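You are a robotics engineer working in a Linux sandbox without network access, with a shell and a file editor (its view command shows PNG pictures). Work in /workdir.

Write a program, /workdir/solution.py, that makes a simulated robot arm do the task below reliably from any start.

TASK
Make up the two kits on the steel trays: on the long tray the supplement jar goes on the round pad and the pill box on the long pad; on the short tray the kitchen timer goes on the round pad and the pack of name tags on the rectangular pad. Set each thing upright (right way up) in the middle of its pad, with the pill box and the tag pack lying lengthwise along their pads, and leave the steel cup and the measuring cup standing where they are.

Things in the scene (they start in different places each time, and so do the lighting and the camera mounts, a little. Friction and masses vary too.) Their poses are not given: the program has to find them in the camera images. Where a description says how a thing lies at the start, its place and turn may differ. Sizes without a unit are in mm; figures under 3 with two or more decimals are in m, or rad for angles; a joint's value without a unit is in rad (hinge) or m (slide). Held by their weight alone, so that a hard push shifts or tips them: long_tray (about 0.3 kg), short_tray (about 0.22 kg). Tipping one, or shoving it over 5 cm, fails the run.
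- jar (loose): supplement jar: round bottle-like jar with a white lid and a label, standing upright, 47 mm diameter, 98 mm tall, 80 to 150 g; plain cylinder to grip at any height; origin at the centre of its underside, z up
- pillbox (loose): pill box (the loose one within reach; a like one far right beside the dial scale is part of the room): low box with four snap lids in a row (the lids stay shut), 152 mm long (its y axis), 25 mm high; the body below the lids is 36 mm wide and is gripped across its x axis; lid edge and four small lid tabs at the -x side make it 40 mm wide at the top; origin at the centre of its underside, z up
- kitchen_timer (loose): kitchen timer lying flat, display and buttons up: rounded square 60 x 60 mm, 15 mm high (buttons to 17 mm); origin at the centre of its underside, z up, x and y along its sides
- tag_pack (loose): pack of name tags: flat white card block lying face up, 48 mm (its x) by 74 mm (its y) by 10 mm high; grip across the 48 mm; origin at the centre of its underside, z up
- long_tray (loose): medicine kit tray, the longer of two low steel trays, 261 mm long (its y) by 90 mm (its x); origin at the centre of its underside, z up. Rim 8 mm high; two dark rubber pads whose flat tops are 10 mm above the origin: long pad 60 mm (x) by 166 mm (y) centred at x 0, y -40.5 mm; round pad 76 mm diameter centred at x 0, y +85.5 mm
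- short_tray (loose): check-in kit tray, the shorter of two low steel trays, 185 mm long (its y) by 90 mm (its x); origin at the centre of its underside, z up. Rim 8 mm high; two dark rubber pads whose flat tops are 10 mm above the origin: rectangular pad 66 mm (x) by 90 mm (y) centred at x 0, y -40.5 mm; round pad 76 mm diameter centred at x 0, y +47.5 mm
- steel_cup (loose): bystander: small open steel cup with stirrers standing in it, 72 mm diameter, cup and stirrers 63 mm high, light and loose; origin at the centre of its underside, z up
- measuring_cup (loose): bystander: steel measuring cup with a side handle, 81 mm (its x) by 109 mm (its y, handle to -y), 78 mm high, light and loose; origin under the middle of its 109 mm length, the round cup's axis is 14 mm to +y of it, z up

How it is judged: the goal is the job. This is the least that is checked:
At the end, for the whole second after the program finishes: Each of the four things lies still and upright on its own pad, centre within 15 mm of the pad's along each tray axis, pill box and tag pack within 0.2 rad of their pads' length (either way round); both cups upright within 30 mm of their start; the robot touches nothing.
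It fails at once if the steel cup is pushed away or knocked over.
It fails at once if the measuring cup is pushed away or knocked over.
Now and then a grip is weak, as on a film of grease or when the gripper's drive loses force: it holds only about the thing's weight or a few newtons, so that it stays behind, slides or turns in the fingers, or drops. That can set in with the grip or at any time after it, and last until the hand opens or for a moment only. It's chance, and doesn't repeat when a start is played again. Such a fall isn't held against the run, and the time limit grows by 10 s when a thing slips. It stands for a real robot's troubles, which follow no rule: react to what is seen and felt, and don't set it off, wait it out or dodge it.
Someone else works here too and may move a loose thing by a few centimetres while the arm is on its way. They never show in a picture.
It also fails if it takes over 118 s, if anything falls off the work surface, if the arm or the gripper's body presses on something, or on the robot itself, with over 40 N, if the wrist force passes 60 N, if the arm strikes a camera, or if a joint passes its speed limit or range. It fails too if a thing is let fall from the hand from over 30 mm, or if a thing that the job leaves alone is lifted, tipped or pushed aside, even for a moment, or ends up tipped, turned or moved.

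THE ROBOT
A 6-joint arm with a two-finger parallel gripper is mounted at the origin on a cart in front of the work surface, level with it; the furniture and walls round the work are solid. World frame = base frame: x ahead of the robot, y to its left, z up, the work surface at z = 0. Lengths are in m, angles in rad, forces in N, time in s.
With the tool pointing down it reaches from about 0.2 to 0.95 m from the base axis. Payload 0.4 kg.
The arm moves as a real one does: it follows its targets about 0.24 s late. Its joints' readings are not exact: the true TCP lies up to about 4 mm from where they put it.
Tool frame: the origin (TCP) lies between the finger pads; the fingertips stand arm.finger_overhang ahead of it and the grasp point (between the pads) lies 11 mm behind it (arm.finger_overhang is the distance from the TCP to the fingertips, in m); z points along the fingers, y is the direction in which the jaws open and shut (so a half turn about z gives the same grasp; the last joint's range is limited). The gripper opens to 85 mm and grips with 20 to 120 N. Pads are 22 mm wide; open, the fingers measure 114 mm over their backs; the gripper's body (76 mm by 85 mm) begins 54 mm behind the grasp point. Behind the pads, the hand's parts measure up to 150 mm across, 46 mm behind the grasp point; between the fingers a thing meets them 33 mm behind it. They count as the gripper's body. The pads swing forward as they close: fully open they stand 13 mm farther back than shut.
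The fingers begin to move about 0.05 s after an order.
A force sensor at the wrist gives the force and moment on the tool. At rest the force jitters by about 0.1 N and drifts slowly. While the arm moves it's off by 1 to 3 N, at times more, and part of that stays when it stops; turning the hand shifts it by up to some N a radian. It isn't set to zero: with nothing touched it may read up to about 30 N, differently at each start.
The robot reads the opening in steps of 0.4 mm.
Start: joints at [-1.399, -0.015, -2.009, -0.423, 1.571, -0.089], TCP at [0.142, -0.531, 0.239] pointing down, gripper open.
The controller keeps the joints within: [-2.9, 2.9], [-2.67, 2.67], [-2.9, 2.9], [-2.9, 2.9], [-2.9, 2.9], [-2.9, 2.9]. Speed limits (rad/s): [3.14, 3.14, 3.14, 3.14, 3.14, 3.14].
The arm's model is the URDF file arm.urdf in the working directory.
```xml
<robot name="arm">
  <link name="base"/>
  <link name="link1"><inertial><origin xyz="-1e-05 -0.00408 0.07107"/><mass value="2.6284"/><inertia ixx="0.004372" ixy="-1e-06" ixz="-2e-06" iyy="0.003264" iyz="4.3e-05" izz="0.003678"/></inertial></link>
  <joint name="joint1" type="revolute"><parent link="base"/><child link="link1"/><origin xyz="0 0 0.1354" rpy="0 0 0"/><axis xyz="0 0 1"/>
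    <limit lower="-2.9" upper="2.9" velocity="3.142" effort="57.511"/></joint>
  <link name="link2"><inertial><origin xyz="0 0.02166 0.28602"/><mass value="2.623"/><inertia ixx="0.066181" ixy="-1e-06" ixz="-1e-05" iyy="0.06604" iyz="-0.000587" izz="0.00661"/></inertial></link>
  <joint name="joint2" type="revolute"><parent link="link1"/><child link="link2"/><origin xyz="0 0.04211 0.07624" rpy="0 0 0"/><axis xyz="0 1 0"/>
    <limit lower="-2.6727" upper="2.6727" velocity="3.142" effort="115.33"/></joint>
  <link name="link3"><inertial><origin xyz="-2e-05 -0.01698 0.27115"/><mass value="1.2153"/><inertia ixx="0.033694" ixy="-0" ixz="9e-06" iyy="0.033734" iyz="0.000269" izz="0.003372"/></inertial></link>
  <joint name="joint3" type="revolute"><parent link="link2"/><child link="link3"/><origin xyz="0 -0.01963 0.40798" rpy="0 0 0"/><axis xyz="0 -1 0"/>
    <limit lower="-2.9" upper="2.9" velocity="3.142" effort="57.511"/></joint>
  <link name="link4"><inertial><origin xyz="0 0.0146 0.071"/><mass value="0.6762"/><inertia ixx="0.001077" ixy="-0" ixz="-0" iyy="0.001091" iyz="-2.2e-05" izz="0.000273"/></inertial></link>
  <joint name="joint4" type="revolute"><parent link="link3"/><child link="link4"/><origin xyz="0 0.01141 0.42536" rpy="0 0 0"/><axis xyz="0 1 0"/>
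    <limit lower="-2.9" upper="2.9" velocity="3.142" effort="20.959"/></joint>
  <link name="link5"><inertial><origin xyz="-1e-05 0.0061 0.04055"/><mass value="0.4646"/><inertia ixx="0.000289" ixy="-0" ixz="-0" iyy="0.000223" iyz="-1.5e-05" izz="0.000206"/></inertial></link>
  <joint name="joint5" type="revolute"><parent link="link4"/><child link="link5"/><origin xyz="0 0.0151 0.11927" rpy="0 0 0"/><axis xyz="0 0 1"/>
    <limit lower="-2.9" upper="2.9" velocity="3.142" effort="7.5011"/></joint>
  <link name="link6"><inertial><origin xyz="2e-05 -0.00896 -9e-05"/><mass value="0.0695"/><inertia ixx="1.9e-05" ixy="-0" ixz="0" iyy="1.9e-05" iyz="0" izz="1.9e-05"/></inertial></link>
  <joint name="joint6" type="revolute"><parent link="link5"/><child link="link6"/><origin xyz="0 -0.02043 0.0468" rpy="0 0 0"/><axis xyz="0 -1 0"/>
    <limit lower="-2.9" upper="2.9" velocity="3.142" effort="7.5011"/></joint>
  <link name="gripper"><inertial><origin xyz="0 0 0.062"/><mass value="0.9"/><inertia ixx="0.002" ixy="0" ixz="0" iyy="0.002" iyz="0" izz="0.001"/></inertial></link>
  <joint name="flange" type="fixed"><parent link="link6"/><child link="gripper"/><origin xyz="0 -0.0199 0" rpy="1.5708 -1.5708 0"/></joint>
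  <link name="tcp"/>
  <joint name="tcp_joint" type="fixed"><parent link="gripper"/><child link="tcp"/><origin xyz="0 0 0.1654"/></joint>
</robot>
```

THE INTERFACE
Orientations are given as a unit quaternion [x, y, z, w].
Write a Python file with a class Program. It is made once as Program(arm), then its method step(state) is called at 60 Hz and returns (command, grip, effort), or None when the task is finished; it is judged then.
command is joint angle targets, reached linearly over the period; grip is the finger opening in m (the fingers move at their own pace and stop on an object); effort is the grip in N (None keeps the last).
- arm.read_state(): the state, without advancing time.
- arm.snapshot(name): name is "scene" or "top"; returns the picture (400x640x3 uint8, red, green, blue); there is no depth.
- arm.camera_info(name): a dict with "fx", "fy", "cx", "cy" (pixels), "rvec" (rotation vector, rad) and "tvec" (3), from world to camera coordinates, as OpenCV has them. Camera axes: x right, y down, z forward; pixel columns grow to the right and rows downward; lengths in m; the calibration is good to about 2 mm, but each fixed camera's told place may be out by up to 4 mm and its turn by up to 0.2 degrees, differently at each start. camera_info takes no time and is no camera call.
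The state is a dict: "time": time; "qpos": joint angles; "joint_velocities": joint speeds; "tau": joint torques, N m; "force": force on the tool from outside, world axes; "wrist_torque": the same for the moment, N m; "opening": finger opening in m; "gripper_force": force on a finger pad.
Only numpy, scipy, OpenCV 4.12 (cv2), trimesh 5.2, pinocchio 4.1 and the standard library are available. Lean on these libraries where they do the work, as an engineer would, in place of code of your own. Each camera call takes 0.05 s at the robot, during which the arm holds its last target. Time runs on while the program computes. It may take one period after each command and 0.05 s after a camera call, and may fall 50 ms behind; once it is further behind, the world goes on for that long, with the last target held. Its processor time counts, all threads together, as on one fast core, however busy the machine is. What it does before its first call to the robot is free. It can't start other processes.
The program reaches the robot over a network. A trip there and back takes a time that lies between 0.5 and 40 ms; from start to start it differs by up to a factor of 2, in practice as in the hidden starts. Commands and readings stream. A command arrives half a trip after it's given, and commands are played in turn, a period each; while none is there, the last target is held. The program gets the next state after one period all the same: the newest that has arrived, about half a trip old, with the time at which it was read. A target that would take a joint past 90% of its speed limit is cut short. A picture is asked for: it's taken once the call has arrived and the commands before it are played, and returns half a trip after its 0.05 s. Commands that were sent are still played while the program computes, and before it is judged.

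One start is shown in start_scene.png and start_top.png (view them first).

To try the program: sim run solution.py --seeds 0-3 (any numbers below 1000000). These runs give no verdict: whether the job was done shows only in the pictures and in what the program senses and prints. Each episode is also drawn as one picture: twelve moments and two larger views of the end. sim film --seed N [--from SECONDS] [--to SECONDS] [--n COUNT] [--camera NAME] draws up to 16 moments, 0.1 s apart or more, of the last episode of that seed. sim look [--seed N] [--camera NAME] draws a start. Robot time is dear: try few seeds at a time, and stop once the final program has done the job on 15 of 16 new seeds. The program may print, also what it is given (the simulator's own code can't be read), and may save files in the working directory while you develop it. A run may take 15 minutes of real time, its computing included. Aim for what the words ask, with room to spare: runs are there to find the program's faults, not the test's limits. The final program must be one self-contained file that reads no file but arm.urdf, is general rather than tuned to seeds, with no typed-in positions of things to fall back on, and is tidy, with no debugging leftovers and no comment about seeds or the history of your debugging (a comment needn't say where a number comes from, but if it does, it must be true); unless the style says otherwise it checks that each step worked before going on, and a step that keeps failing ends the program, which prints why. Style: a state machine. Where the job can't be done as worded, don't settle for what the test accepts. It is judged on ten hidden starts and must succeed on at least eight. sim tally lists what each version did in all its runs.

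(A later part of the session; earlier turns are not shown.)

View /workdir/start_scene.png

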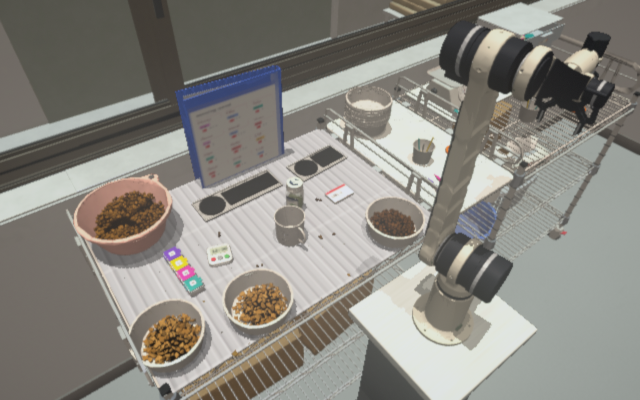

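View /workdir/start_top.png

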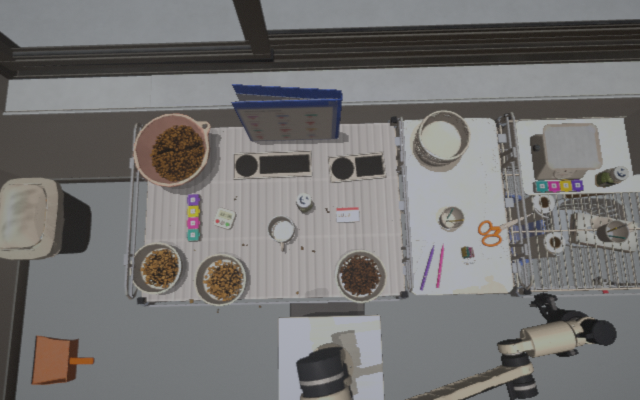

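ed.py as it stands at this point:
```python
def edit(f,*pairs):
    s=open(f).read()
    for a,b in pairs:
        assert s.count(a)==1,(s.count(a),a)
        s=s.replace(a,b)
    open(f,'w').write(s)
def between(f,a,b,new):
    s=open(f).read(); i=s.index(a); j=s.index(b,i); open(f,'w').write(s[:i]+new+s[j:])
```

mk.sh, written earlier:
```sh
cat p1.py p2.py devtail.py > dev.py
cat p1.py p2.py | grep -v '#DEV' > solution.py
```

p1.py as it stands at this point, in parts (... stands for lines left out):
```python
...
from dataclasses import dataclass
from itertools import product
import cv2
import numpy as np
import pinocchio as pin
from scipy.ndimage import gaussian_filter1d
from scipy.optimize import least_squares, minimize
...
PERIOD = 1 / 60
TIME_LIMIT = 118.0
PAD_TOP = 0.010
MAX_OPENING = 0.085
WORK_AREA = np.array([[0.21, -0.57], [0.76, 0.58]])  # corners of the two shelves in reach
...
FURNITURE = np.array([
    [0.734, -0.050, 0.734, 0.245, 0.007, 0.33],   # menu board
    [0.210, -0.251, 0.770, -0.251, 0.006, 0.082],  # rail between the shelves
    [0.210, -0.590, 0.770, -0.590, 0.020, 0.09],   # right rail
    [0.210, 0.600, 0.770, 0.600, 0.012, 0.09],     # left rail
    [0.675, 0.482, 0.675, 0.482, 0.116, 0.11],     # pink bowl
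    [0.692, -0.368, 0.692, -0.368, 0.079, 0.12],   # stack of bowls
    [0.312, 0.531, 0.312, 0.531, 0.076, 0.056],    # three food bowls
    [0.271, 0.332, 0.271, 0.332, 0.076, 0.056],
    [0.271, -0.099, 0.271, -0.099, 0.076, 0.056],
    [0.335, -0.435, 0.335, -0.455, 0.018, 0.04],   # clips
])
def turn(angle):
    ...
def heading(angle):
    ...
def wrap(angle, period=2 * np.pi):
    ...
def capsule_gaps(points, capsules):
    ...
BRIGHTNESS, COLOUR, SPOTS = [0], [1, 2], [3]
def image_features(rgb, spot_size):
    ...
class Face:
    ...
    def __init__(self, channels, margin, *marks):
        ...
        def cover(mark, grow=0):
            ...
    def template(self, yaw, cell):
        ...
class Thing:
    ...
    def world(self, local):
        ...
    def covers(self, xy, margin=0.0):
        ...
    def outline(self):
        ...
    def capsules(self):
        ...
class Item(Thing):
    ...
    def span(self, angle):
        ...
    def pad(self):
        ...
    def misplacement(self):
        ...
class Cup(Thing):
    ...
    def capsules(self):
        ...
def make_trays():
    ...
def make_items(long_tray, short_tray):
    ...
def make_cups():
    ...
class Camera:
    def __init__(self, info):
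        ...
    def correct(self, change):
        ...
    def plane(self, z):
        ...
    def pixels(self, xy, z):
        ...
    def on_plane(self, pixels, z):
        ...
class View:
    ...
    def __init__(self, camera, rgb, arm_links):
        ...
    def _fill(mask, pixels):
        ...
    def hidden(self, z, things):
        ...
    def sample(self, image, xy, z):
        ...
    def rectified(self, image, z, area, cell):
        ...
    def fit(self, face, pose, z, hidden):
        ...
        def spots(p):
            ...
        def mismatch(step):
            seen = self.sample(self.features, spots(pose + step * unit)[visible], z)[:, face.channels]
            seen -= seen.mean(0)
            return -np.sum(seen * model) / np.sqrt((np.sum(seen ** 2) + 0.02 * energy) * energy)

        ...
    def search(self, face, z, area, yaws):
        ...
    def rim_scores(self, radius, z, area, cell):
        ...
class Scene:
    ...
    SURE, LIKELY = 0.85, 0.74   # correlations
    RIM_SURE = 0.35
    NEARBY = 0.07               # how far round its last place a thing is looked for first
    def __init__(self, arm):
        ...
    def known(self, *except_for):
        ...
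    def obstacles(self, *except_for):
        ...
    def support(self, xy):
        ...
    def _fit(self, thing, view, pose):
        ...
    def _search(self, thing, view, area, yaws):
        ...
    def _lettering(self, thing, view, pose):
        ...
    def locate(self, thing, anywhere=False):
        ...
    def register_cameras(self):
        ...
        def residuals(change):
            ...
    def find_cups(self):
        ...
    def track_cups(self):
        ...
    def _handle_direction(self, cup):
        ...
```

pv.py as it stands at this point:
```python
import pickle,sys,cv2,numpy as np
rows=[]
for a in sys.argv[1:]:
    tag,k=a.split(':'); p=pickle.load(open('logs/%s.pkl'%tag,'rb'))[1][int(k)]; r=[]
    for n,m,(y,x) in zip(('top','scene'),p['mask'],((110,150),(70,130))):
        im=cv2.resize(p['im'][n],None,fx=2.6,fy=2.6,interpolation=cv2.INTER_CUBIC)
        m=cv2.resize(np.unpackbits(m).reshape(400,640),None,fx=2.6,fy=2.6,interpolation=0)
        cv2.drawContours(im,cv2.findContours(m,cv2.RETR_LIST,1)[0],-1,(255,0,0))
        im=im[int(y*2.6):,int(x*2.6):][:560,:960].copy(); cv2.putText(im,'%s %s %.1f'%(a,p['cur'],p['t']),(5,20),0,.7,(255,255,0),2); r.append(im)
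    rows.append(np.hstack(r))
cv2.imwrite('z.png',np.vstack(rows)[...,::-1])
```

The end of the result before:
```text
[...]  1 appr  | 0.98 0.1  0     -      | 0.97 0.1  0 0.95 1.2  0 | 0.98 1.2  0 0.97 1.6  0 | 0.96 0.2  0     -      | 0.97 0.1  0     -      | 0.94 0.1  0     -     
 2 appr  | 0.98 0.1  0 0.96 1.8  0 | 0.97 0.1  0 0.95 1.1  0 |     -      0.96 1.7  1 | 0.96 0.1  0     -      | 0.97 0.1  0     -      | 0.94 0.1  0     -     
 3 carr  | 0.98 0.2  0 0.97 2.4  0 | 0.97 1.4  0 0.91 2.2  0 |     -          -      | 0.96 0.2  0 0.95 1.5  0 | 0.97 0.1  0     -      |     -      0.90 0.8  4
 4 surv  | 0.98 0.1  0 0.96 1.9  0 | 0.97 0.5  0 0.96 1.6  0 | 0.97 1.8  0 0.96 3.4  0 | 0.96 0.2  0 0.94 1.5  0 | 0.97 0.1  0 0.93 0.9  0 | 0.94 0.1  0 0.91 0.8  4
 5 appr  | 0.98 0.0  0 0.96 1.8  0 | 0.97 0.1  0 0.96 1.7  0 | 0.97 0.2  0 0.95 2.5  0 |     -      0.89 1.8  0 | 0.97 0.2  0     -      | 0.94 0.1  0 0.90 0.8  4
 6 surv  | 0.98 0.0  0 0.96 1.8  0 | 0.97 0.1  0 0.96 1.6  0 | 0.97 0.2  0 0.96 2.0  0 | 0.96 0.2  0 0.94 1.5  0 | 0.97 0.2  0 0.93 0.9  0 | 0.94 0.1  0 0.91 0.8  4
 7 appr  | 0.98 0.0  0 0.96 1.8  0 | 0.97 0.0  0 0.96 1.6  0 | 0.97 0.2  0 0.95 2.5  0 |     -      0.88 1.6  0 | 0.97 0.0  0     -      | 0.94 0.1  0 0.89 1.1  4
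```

```bash
cd /workdir; python - <<'E'
from ed import *
edit('p1.py',("""            return -np.sum(seen * model) / np.sqrt((np.sum(seen ** 2) + 0.02 * energy) * energy)
""","""            match = np.sum(seen * model) / np.sqrt((np.sum(seen ** 2) + 0.02 * energy) * energy)
            return 3e-5 * step @ step - match  # stay put along a direction that doesn't show
"""))
E
sh mk.sh; sim run dev.py --seeds 0-3
```

```text
seed 0: ran (62.58 s, 2.02 s of it while the program computed)
  peaks (forces smoothed over 0.04 s; joint_speed as a share of its limit): {'wrist_N': 15.51, 'joint_speed': 0.63}
  printed:
    tag 214088
         surv 1.4
        t=1.4 sc 0.98 0.97 0.97 0.96 0.97 0.94 0.66 0.73 bias [0. 0.] 0.0 [] -> tag pack
         appr 4.0(0.94) desc 3.0 grip 0.3(w46.7 F37 room47 sh0) carr 2.0 set_ 1.4(dz0.2 room31) rele 0.2 with 2.3 surv 0.2
        t=15.0 sc 0.98 0.97 0.97 0.96 0.97 0.94 0.67 0.73 bias [-0.  -0.2] 1.3 [([-0.6, 0.6], 0.01)] -> timer
         appr 3.2(0.93) desc 3.5 grip 0.3(w59.5 F38 room20 sh0) carr 2.3 set_ 1.7(dz0.5 room12) rele 0.2 with 2.4 surv 0.2
        t=28.8 sc 0.98 0.97 0.97 0.95 0.97 0.94 0.66 0.73 bias [ 0.5 -0. ] 1.5 [([-0.2, -0.4], 0.01), ([-1.0, -0.3], 0.0)] -> pill box
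         appr 3.4(0.95) desc 2.1 grip 0.3(w35.1 F38 room22 sh0) carr 3.8 set_ 2.1(dz0.1 room36) rele 0.2 with 2.5 surv 0.2
        t=43.5 sc 0.98 0.97 0.97 0.95 0.97 0.94 0.66 0.73 bias [-0.7  3.2] 1.5 [([-0.2, -0.7], 0.01), ([-1.1, -0.5], 0.0), ([1.3, -4.7], 0.01)] -> jar
      46.0 s  jar: no longer where it was
         appr 2.4(0.69) with 1.2 surv 0.2
        t=47.4 sc 0.98 0.97 0.97 0.95 0.97 0.94 0.66 0.73 bias [-0.7  3.2] 1.5 [([-0.2, -0.7], 0.01), ([-1.1, -0.5], 0.0), ([1.2, -4.9], 0.01)] -> jar
      48.7 s  jar: no longer where it was
         appr 1.3(0.68) with 1.2 surv 0.2
        t=50.1 sc 0.98 0.97 0.97 0.95 0.97 0.94 0.66 0.73 bias [-0.7  3.2] 1.5 [([-0.2, -0.5], 0.01), ([-1.0, -0.3], 0.0), ([1.1, -4.8], 0.01)] -> jar
      51.5 s  jar: no longer where it was
         appr 1.3(0.69) with 1.2 surv 0.2
        t=52.9 sc 0.98 0.97 0.97 0.95 0.97 0.94 0.66 0.73 bias [-0.7  3.2] 1.5 [([-0.2, -0.6], 0.01), ([-1.0, -0.3], 0.0), ([1.2, -4.7], 0.01)] -> jar
      54.2 s  jar: no longer where it was
         appr 1.3(0.68) with 1.2 surv 0.2
        t=55.6 sc 0.98 0.97 0.97 0.95 0.97 0.94 0.66 0.73 bias [-0.7  3.2] 1.5 [([-0.3, -0.8], 0.01), ([-1.0, -0.4], 0.0), ([1.2, -4.9], 0.01)] -> jar
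      57.0 s  jar: no longer where it was
         appr 1.3(0.69) with 1.2 surv 0.2
        t=58.4 sc 0.98 0.97 0.97 0.95 0.97 0.94 0.66 0.73 bias [-0.7  3.2] 1.5 [([-0.2, -0.7], 0.01), ([-1.0, -0.4], 0.0), ([1.3, -4.9], 0.01)] -> jar
      59.7 s  jar: no longer where it was
      61.1 s  jar: Stopped: not in place after 6 attempts
         appr 1.3(0.69) with 1.2 surv 0.2
        t=61.1 sc 0.98 0.97 0.97 0.95 0.97 0.94 0.66 0.73 bias [-0.7  3.2] 1.5 [([-0.2, -0.7], 0.01), ([-1.1, -0.3], 0.0), ([1.2, -4.7], 0.01)] -> jar
seed 1: ran (59.09 s, 1.77 s of it while the program computed)
  peaks (forces smoothed over 0.04 s; joint_speed as a share of its limit): {'wrist_N': 15.59, 'joint_speed': 0.42}
  printed:
    tag 125654
         surv 1.5
        t=1.5 sc 0.98 0.97 0.97 0.96 0.97 0.94 0.76 0.75 bias [0. 0.] 0.0 [] -> tag pack
         appr 4.7(0.96) desc 3.1 grip 0.3(w46.7 F37 room21 sh0) carr 2.3 set_ 1.4(dz0.3 room23) rele 0.2 with 2.6 surv 0.2
        t=16.4 sc 0.98 0.97 0.97 0.96 0.97 0.94 0.76 0.75 bias [-1.6 -0.2] 1.4 [([1.1, 1.6], 0.0)] -> timer
         appr 2.7(0.90) desc 3.6 grip 0.3(w59.5 F38 room47 sh0) carr 2.9 set_ 2.3(dz0.8 room11) rele 0.3 with 2.8 surv 0.2
        t=31.6 sc 0.98 0.97 0.97 0.96 0.97 0.94 0.76 0.75 bias [-0.6 -0.1] 1.4 [([1.3, 1.1], 0.0), ([-2.0, -0.1], 0.0)] -> pill box
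         appr 2.8(0.90) desc 2.2 grip 0.3(w35.1 F38 room59 sh0) carr 3.9 set_ 2.1(dz0.0 room19) rele 0.2 with 2.5 surv 0.2
        t=45.9 sc 0.98 0.97 0.97 0.96 0.96 0.94 0.76 0.75 bias [ 0.  -1.6] 1.4 [([1.3, 1.2], 0.0), ([-2.1, -0.2], 0.0), ([-1.0, 2.6], 0.0)] -> jar
      57.7 s  Done. tag pack 1 mm off centre; timer 2 mm off centre; pill box 2 mm off centre; jar 2 mm off centre
         appr 1.5(0.83) desc 2.5 grip 0.3(w45.1 F38 room68 sh0) carr 2.5 set_ 2.4(dz5.0 room22) rele 0.3 with 2.1 surv 0.2
        t=57.7 sc 0.94 0.97 0.97 0.96 0.97 0.95 0.77 0.75 bias [-0.8 -1.4] 1.4 [([1.3, 0.9], 0.0), ([-2.1, -0.3], 0.0), ([-0.4, 2.5], 0.02), ([1.7, -1.0], 0.0)] -> jar
seed 2: ran (59.37 s, 1.69 s of it while the program computed)
  peaks (forces smoothed over 0.04 s; joint_speed as a share of its limit): {'wrist_N': 15.11, 'joint_speed': 0.65}; upsets: ['pillbox was moved 19 mm at 16.3 s']
  printed:
    tag 246958
         surv 1.4
        t=1.4 sc 0.95 0.98 0.97 0.95 0.97 0.95 0.71 0.63 bias [0. 0.] 0.0 [] -> tag pack
       5.4 s  moved: steel cup
         appr 4.0(0.95) desc 3.0 grip 0.3(w46.7 F37 room30 sh0) carr 1.8 set_ 1.4(dz0.1 room68) rele 0.2 with 2.2 surv 0.2
        t=14.7 sc 0.95 0.97 0.97 0.95 0.97 0.95 0.71 0.63 bias [-2.3  0.4] 1.4 [([1.8, -0.8], 0.01)] -> timer
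      16.6 s  moved: pill box
      17.9 s  moved: steel cup
         appr 3.2(0.88) desc 3.6 grip 0.3(w59.1 F39 room40 sh0) carr 2.8 set_ 1.6(dz0.2 room19) rele 0.3 with 2.3 surv 0.2
        t=29.0 sc 0.95 0.98 0.97 0.96 0.97 0.95 0.71 0.63 bias [-2.3  0.6] 1.5 [([2.3, -0.5], 0.0), ([0.1, -0.3], 0.0)] -> pill box
      31.3 s  moved: steel cup
         appr 3.5(0.97) desc 2.2 grip 0.4(w35.1 F38 room26 sh0) carr 2.8 set_ 2.1(dz0.0 room42) rele 0.2 with 2.6 surv 0.2
        t=43.0 sc 0.94 0.98 0.97 0.96 0.97 0.95 0.72 0.63 bias [-2.8 -0.1] 1.5 [([2.2, -0.6], 0.0), ([0.2, -0.2], 0.0), ([-0.8, 0.7], 0.01)] -> jar
      44.6 s  moved: steel cup
      58.0 s  Done. tag pack 2 mm off centre; timer 0 mm off centre; pill box 2 mm off centre; jar 1 mm off centre
         appr 1.6(0.90) desc 2.5 grip 0.3(w45.1 F39 room34 sh0) carr 4.5 set_ 3.1(dz1.0 room24) rele 0.3 with 2.5 surv 0.2
        t=58.0 sc 0.93 0.98 0.97 0.96 0.97 0.94 0.72 0.63 bias [-3.  -0.3] 1.5 [([2.3, -0.7], 0.0), ([0.1, -0.2], 0.0), ([-1.2, 1.5], 0.0), ([0.7, -0.5], 0.0)] -> jar
seed 3: ran (82.06 s, 2.92 s of it while the program computed)
  peaks (forces smoothed over 0.04 s; joint_speed as a share of its limit): {'wrist_N': 13.63, 'joint_speed': 0.58}; upsets: ['pillbox was moved 25 mm at 50.6 s']
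  printed:
    tag 183649
         surv 1.5
        t=1.5 sc 0.98 0.97 0.97 0.96 0.97 0.95 0.77 0.77 bias [0. 0.] 0.0 [] -> tag pack
         appr 4.4(0.98) desc 3.0 grip 0.3(w46.7 F37 room19 sh0) carr 2.1 set_ 1.4(dz-0.1 room72) rele 0.2 with 2.5 surv 0.2
        t=15.6 sc 0.98 0.97 0.98 0.96 0.97 0.95 0.77 0.77 bias [-2.5 -0.2] 1.6 [([3.0, -0.3], 0.0)] -> timer
      23.7 s  timer: slipped out of the fingers
         appr 3.0(0.94) desc 3.6 grip 0.3(w59.5 F38 room61 sh0) carr 0.8 lost 0.3 with 1.9 surv 0.2
        t=25.9 sc 0.98 0.97 0.98 0.95 0.97 0.95 0.78 0.77 bias [-2.5 -0.2] 1.4 [([3.1, -0.3], 0.0)] -> timer
      33.9 s  timer: slipped out of the fingers
         appr 3.0(0.94) desc 3.5 grip 0.3(w59.5 F38 room60 sh0) carr 0.8 lost 0.3 with 2.0 surv 0.1
        t=36.0 sc 0.98 0.97 0.98 0.96 0.97 0.95 0.77 0.77 bias [-2.5 -0.2] 1.4 [([3.2, -0.2], 0.01)] -> timer
         appr 3.1(0.95) desc 3.5 grip 0.3(w59.5 F38 room58 sh0) carr 2.2 set_ 1.7(dz0.8 room13) rele 0.2 with 2.6 surv 0.2
        t=50.0 sc 0.98 0.97 0.98 0.96 0.97 0.95 0.77 0.77 bias [-2.3 -0.3] 1.3 [([3.4, 0.2], 0.0), ([-0.2, 0.7], 0.0)] -> pill box
      51.5 s  pill box: no longer where it was
         appr 1.5(0.74) with 1.5 surv 0.2
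        t=53.2 sc 0.98 0.97 0.98 0.96 0.97 0.95 0.77 0.77 bias [-2.3 -0.3] 1.3 [([3.4, 0.1], 0.0), ([-0.2, 0.9], 0.0)] -> jar
         appr 1.5(0.90) desc 2.5 grip 0.3(w44.7 F36 room26 sh0) carr 2.7 set_ 2.5(dz0.7 room30) rele 0.2 with 2.1 surv 0.2
        t=65.3 sc 0.98 0.97 0.98 0.95 0.97 0.93 0.77 0.77 bias [-1.6  1.9] 1.3 [([3.4, 0.1], 0.0), ([-0.2, 0.9], 0.0), ([-1.4, -2.8], 0.0)] -> pill box
      66.9 s  pill box: no longer where it was
         appr 1.6(0.73) with 1.4 surv 0.2
        t=68.5 sc 0.98 0.97 0.98 0.96 0.97 0.93 0.77 0.77 bias [-1.6  1.9] 1.3 [([3.4, 0.2], 0.0), ([-0.2, 0.9], 0.0), ([-1.1, -2.9], 0.0)] -> pill box
      69.9 s  pill box: no longer where it was
         appr 1.4(0.73) with 1.4 surv 0.2
        t=71.5 sc 0.98 0.97 0.98 0.95 0.97 0.93 0.77 0.77 bias [-1.6  1.9] 1.3 [([3.4, 0.1], 0.0), ([-0.1, 0.9], 0.0), ([-1.3, -2.8], 0.0)] -> pill box
      72.9 s  pill box: no longer where it was
         appr 1.4(0.73) with 1.4 surv 0.2
        t=74.5 sc 0.98 0.97 0.98 0.96 0.97 0.93 0.77 0.77 bias [-1.6  1.9] 1.3 [([3.4, 0.3], 0.0), ([-0.2, 0.9], 0.0), ([-1.3, -2.8], 0.0)] -> pill box
      75.9 s  pill box: no longer where it was
         appr 1.4(0.74) with 1.4 surv 0.2
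        t=77.6 sc 0.98 0.97 0.98 0.96 0.97 0.93 0.77 0.77 bias [-1.6  1.9] 1.3 [([3.3, 0.2], 0.0), ([-0.2, 0.7], 0.0), ([-1.2, -2.7], 0.0)] -> pill box
      79.0 s  pill box: no longer where it was
      80.6 s  pill box: Stopped: not in place after 6 attempts
         appr 1.4(0.74) with 1.5 surv 0.2
        t=80.6 sc 0.98 0.97 0.98 0.96 0.97 0.93 0.77 0.77 bias [-1.6  1.9] 1.3 [([3.3, 0.2], 0.0), ([-0.1, 0.9], 0.0), ([-1.4, -2.8], 0.0)] -> pill box
seed 0 drawn, picture: /workdir/pics/film_31_0.png
seed 1 drawn, picture: /workdir/pics/film_31_1.png
seed 2 drawn, picture: /workdir/pics/film_31_2.png
seed 3 drawn, picture: /workdir/pics/film_31_3.png
4 run
```

```bash
cd /workdir; cat > lg.py <<'E'
import pickle,sys,numpy as np
np.set_printoptions(suppress=True,precision=1,linewidth=200)
L=pickle.load(open('logs/%s.pkl'%sys.argv[1],'rb'))[0]; a,b,s=map(float,sys.argv[2:5]); f0=None
for r in [r for r in L if a<r[1]<b][::int(s)]:
    v=np.array(r[1:]); f0=v[9:12] if f0 is None else f0
    print(r[0][:5],'%.2f'%v[0],v[1:4]*1e3,v[6:9]*1e3,(v[9:12]-f0).round(2),'w%.1f F%.1f'%(v[12]*1e3,v[13]))
E
python lg.py 183649 22.1 23.8 4;echo; python lg.py 183649 32.4 34 4; echo; python lg.py 125654 49.6 55.5 10
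python t4.py 214088 | sed -n 12,16p; python t4.py 183649 | tail -14 | head -8; python t4.py 183649 | tail -3; python pv.py 214088:13 183649:-2 246958:2 125654:13
```

View /workdir/z.png

```text
desce 22.12 [395.  177.5   7.3] [394.9 177.4   5.4] [0. 0. 0.] w85.0 F0.0
desce 22.18 [395.  177.5   7.3] [394.9 177.4   6.1] [-0.   0.2  0.2] w85.0 F0.0
grip 22.25 [395.  177.5   7.3] [394.9 177.4   6.6] [-0.1  0.6  0.1] w85.0 F0.0
grip 22.32 [395.  177.5   7.3] [394.9 177.4   6.9] [0.1 0.5 0.3] w79.4 F0.0
grip 22.38 [395.  177.5   7.3] [394.9 177.4   7. ] [-0.1  0.6  0.2] w70.6 F0.0
grip 22.45 [395.  177.5   7.3] [395.  177.4   7.2] [0.2 0.9 1.2] w61.0 F0.2
grip 22.52 [395.  177.5   7.3] [395.3 177.6   7.7] [-0.3 -0.1  2.3] w59.5 F38.1
carry 22.58 [395.  177.5   7.3] [395.3 177.7   7.7] [0.1 0.2 2.5] w59.5 F38.2
carry 22.65 [395.  177.5   8. ] [395.2 177.7   7.6] [0.2 0.1 2.8] w59.5 F38.2
carry 22.72 [395.  177.5  11.4] [395.2 177.7   7.6] [0.9 0.6 2.1] w59.5 F38.1
carry 22.78 [395.  177.5  17.3] [394.7 177.5   7.5] [ 0.6  0.6 -0.3] w60.6 F3.4
carry 22.85 [395.  177.5  24. ] [394.6 177.3   8.7] [ 0.4  0.5 -0.3] w60.6 F1.1
carry 22.92 [395.  177.5  29.8] [394.6 177.2  11.6] [-0.   0.8  0.2] w60.6 F1.0
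carry 22.98 [395.  177.5  32.9] [394.6 176.9  15.6] [0.3 0.3 0.1] w60.2 F0.7
carry 23.05 [395.  177.5  33.4] [394.6 176.8  20.4] [0.3 0.7 0.8] w55.5 F0.0
carry 23.12 [395.  177.5  33.4] [394.3 176.4  24.2] [ 0.1  0.6 -0.1] w48.3 F0.0
carry 23.18 [395.  177.5  33.4] [394.3 176.4  27.4] [0.2 0.5 0.9] w47.9 F0.0
carry 23.25 [395.  177.5  33.4] [394.4 176.6  29.6] [0.3 0.7 0.3] w47.9 F0.0
carry 23.32 [395.  177.5  33.4] [394.5 176.8  31. ] [0.7 0.3 0.4] w47.9 F0.0
lost 23.38 [395.  177.5  33.4] [394.6 177.   31.9] [0.3 0.2 0.2] w47.9 F0.0
lost 23.45 [395.  177.5  33.4] [394.6 177.1  32.4] [ 0.   0.5 -0.1] w51.5 F0.0
lost 23.52 [395.  177.5  33.4] [394.7 177.2  32.7] [ 0.2  0.4 -0.1] w61.0 F0.0
lost 23.58 [395.  177.5  33.4] [394.8 177.3  33. ] [ 0.1  0.3 -0.2] w70.6 F0.0
lost 23.65 [395.  177.5  33.4] [394.8 177.3  33.1] [0.3 0.6 0.1] w73.4 F0.0
withd 23.72 [395.  177.5  33.4] [394.9 177.4  33.2] [ 0.1  0.6 -0.1] w73.4 F0.0
withd 23.78 [395.  177.5  34.1] [394.9 177.4  33.3] [ 0.1  0.5 -0.1] w73.4 F0.0

desce 32.42 [393.1 178.1   7.3] [393.1 178.1   6.2] [0. 0. 0.] w85.0 F0.0
grip 32.48 [393.1 178.1   7.3] [393.1 178.1   6.7] [ 0.  -0.1 -0.5] w85.0 F0.0
grip 32.55 [393.1 178.1   7.3] [393.1 178.1   6.9] [-0.1 -0.1 -0.6] w77.4 F0.0
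grip 32.62 [393.1 178.1   7.3] [393.1 178.1   7.1] [ 0.1 -0.1 -0.4] w68.2 F0.0
grip 32.68 [393.1 178.1   7.3] [393.4 178.3   7.6] [-0.3 -0.7  5. ] w59.5 F38.1
grip 32.75 [393.1 178.1   7.3] [393.4 178.3   7.7] [-0.1  0.2  2.2] w59.5 F38.4
carry 32.82 [393.1 178.1   7.4] [393.4 178.3   7.7] [0.2 0.2 2.1] w59.5 F38.4
carry 32.88 [393.1 178.1   8.5] [393.4 178.3   7.7] [0.7 0.3 1.4] w59.5 F38.1
carry 32.95 [393.1 178.1  12.7] [393.  178.2   7.3] [ 0.5  0.2 -0.4] w60.6 F4.5
carry 33.02 [393.1 178.1  19. ] [392.9 178.1   7.7] [-0.1  0.3 -0.4] w60.6 F1.1
carry 33.08 [393.1 178.1  25.6] [392.8 177.9   9.3] [ 0.1  0.3 -0.3] w60.6 F1.1
carry 33.15 [393.1 178.1  30.8] [392.8 177.7  12.5] [-0.2 -0.1 -0.9] w60.6 F0.9
carry 33.22 [393.1 178.1  33.1] [392.8 177.5  16.8] [-0.3  0.3 -0.7] w59.9 F0.8
carry 33.28 [393.1 178.1  33.4] [392.8 177.1  21.4] [ 0.5 -0.1  0.2] w53.1 F0.0
carry 33.35 [393.1 178.1  33.4] [392.5 176.8  25.1] [ 0.1 -1.   0.3] w47.9 F0.0
carry 33.42 [393.1 178.1  33.4] [392.5 176.9  28. ] [ 0.4 -0.3 -0.1] w47.9 F0.0
carry 33.48 [393.1 178.1  33.4] [392.6 177.1  30. ] [-0.3 -0.1 -0.1] w47.9 F0.0
carry 33.55 [393.1 178.1  33.4] [392.8 177.3  31.3] [ 0.4 -0.3  0.1] w47.9 F0.0
lost 33.62 [393.1 178.1  33.4] [392.8 177.5  32.1] [ 0.2  0.3 -0.4] w47.9 F0.0
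lost 33.68 [393.1 178.1  33.4] [392.8 177.7  32.5] [ 0.1  0.4 -0.6] w53.9 F0.0
lost 33.75 [393.1 178.1  33.4] [392.9 177.8  32.8] [ 0.2  0.1 -0.5] w63.4 F0.0
lost 33.82 [393.1 178.1  33.4] [392.9 177.9  33. ] [ 0.   0.4 -0.4] w72.6 F0.0
lost 33.88 [393.1 178.1  33.4] [393.  178.   33.1] [ 0.1  0.3 -0.6] w73.4 F0.0
withd 33.95 [393.1 178.1  33.5] [393.  178.1  33.2] [ 0.2  0.1 -0.6] w73.4 F0.0

desce 49.61 [441.9  58.3  80.9] [441.9  58.4  85.4] [0. 0. 0.] w71.8 F0.0
desce 49.77 [441.9  58.3  80.9] [441.8  58.4  82.6] [ 0.7 -0.4  0. ] w71.8 F0.0
grip 49.94 [441.9  58.3  80.9] [441.9  58.4  81.4] [ 0.3 -0.1  0.2] w71.8 F0.0
grip 50.11 [441.9  58.3  80.9] [441.9  58.4  81.1] [ 0.4 -0.1  0.1] w55.5 F0.0
carry 50.27 [441.9  58.3  80.9] [442.4  58.3  81.4] [ 0.3 -0.   2.6] w45.1 F37.9
carry 50.44 [441.9  58.3  86.3] [442.4  58.3  81.4] [ 0.2 -0.1  2.6] w45.1 F37.9
carry 50.61 [441.9  58.3 102.6] [439.9  57.9  81.8] [ 0.9 -0.3 -1.9] w45.1 F37.3
carry 50.77 [441.9  58.3 117.3] [439.4  57.3  92.4] [ 0.1 -0.5 -1.6] w45.1 F37.3
carry 50.94 [441.9  58.3 119.2] [441.4  57.5 107.9] [ 0.9  0.3 -0.9] w45.1 F37.3
carry 51.11 [442.   58.3 119.2] [441.7  58.1 115.8] [ 0.4 -0.1 -1.6] w45.1 F37.3
carry 51.27 [448.   58.3 119.2] [441.7  58.5 118. ] [ 0.1  0.3 -2.1] w44.7 F37.0
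carry 51.44 [470.6  58.1 119.2] [446.1  58.6 120. ] [-0.3 -0.1 -1.2] w44.7 F37.0
carry 51.61 [500.4  57.9 119.2] [460.9  60.3 119.9] [-0.1  0.5 -1.3] w44.7 F37.0
carry 51.77 [530.4  57.7 119.2] [485.8  59.5 120.3] [ 0.7  1.3 -1.6] w44.7 F37.0
carry 51.94 [560.4  57.5 119.2] [514.4  59.3 120.5] [-0.4 -0.2 -2. ] w44.7 F37.0
carry 52.11 [590.1  57.3 119.2] [544.   59.2 120.5] [-0.2 -0.5 -2.2] w44.7 F37.0
carry 52.27 [612.3  57.1 119.2] [573.6  59.  120.5] [ 0.   0.1 -2.3] w44.7 F37.0
carry 52.44 [618.2  57.1 119.2] [598.6  58.6 120.4] [ 0.1  0.8 -1.8] w44.7 F37.0
carry 52.61 [618.2  57.1 119.2] [612.   57.  119.9] [ 0.5 -0.7 -1.5] w44.7 F37.0
set_d 52.89 [618.2  57.1 118.5] [617.5  56.4 119.3] [ 0.1  0.2 -1.5] w44.7 F37.0
set_d 53.06 [618.2  57.1 116.2] [618.   56.5 118.8] [ 0.   0.1 -1.4] w44.7 F37.0
set_d 53.23 [618.2  57.1 113.8] [618.1  56.6 117.2] [ 0.6  0.1 -1.4] w44.7 F37.0
set_d 53.39 [618.2  57.1 111.5] [619.   56.6 115.9] [ 0.2 -0.1 -1.4] w44.7 F37.0
set_d 53.56 [618.2  57.1 109.2] [619.8  56.7 114.3] [ 0.6  0.3 -1.5] w44.7 F37.0
set_d 53.73 [618.2  57.1 106.8] [619.   56.9 111.2] [ 0.3  0.1 -1.4] w44.7 F37.0
set_d 53.89 [618.2  57.1 104.5] [618.5  57.1 108.4] [ 0.4 -0.3 -1.4] w44.7 F37.0
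set_d 54.06 [618.2  57.1 102.2] [618.3  57.1 105.9] [ 0.3 -0.1 -1.4] w44.7 F37.0
set_d 54.23 [618.2  57.1  99.8] [618.3  57.1 103.5] [ 0.2  0.4 -1.3] w44.7 F37.0
set_d 54.39 [618.2  57.1  97.5] [618.2  57.1 101.1] [ 0.4 -0.2 -1.4] w44.7 F37.0
set_d 54.56 [618.2  57.1  95.2] [618.2  57.1  98.8] [ 0.2 -0.1 -1.6] w44.7 F37.0
set_d 54.73 [618.2  57.1  92.8] [618.3  57.1  96.5] [ 0.8 -0.1 -1.4] w44.7 F37.0
set_d 54.89 [618.2  57.1  90.5] [619.6  57.3  96.2] [-2.4 -0.3  7.1] w44.7 F37.9
set_d 55.06 [618.2  57.1  96.5] [620.5  57.4  96.2] [-3.1 -0.  10.6] w44.7 F38.3
relea 55.23 [618.2  57.1  96.5] [618.7  57.   94.5] [-0.1 -0.1 -0.7] w54.3 F0.0
withd 55.39 [618.2  57.1  96.7] [618.   56.9  94.1] [ 0.4  0.2 -0.2] w59.1 F0.0
12 surv  | 0.98 0.8  0 0.95 1.8  1 |     -          -      | 0.97 0.3  0 0.96 0.7  0 | 0.95 0.2  0 0.92 1.6  0 | 0.97 4.9  0 0.96 5.2  0 | 0.94 0.0  0 0.87 1.5  0
13 appr  | 0.98 0.1  0 0.95 2.3  1 |     -          -      | 0.97 0.0  0 0.96 0.4  0 | 0.95 0.1  0 0.92 1.2  0 | 0.97 0.0  0 0.96 1.0  0 |     -      0.69 1.1  4
14 surv  | 0.98 0.1  0 0.94 2.3  1 |     -          -      | 0.97 0.0  0 0.96 0.7  0 | 0.95 0.1  0 0.92 1.4  0 | 0.97 0.0  0 0.96 1.0  0 | 0.94 0.1  0 0.87 1.4  0
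15 appr  | 0.98 0.0  0 0.94 2.3  1 |     -          -      | 0.97 0.3  0 0.96 0.6  0 | 0.95 0.2  0 0.92 1.4  0 | 0.97 0.1  0 0.96 1.0  0 |     -      0.68 1.3  4
16 surv  | 0.98 0.0  0 0.94 2.3  1 |     -          -      | 0.97 0.2  0 0.96 0.7  0 | 0.95 0.2  0 0.92 1.4  0 | 0.97 0.0  0 0.96 1.0  0 | 0.94 0.0  0 0.87 1.6  2
16 surv  | 0.98 0.1  0 0.96 1.4  0 |     -          -      | 0.98 0.1  0 0.97 2.0  0 | 0.96 0.2  0 0.95 1.6  0 | 0.95 25.1  0 0.74 21.8  1 | 0.95 0.0  0 0.90 0.8  0
17 appr  | 0.98 0.1  0 0.96 1.5  0 |     -          -      | 0.98 0.5  0 0.97 2.0  0 | 0.96 0.1  0 0.95 1.6  0 | 0.97 0.1  0     -      |     -      0.90 0.8  0
18 carr  | 0.97 0.6  0 0.91 2.4  0 |     -          -      | 0.98 0.1  0 0.97 2.0  0 | 0.96 0.1  0 0.95 1.7  0 | 0.97 0.1  0 0.70 3.2  3 |     -          -     
19 surv  | 0.98 0.5  0 0.96 1.2  0 |     -          -      | 0.98 0.1  0 0.97 2.0  0 | 0.95 0.0  0 0.95 1.8  0 | 0.97 0.1  0 0.77 1.7  1 | 0.93 3.1  0 0.86 4.5  2
20 appr  | 0.98 0.2  0 0.96 1.7  0 |     -          -      | 0.98 0.1  0 0.97 1.8  0 | 0.96 0.1  0 0.95 1.7  0 |     -      0.73 1.2  1 | 0.93 0.1  0 0.87 1.7  0
21 surv  | 0.98 0.2  0 0.96 1.7  0 |     -          -      | 0.98 0.1  0 0.97 1.8  0 | 0.96 0.0  0 0.95 1.8  0 | 0.97 0.0  0 0.77 1.7  1 | 0.93 0.1  0 0.86 1.8  1
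22 appr  | 0.98 0.2  0 0.96 1.5  0 |     -          -      | 0.98 0.1  0 0.97 2.0  0 | 0.95 0.1  0 0.95 1.8  0 |     -      0.73 1.2  1 | 0.93 0.1  0 0.87 1.8  1
23 surv  | 0.98 0.2  0 0.96 1.5  0 |     -          -      | 0.98 0.0  0 0.97 1.9  0 | 0.95 0.1  0 0.95 1.8  0 | 0.97 0.1  0 0.77 1.7  1 | 0.93 0.1  0 0.86 1.8  1
27 surv  | 0.98 0.0  0 0.96 1.7  0 |     -          -      | 0.98 0.1  0 0.97 2.0  0 | 0.96 0.2  0 0.95 1.8  0 | 0.97 0.1  0 0.77 1.7  1 | 0.93 0.1  0 0.87 1.6  0
28 appr  | 0.98 0.1  0 0.96 1.7  0 |     -          -      | 0.98 0.1  0 0.97 2.0  0 | 0.96 0.2  0 0.95 1.7  0 |     -      0.74 1.1  1 | 0.93 0.1  0 0.87 1.7  1
29 surv  | 0.98 0.1  0 0.96 1.7  0 |     -          -      | 0.98 0.0  0 0.97 1.9  0 | 0.96 0.2  0 0.95 1.7  0 | 0.97 0.1  0 0.77 1.8  1 | 0.93 0.1  0 0.86 1.7  1
```

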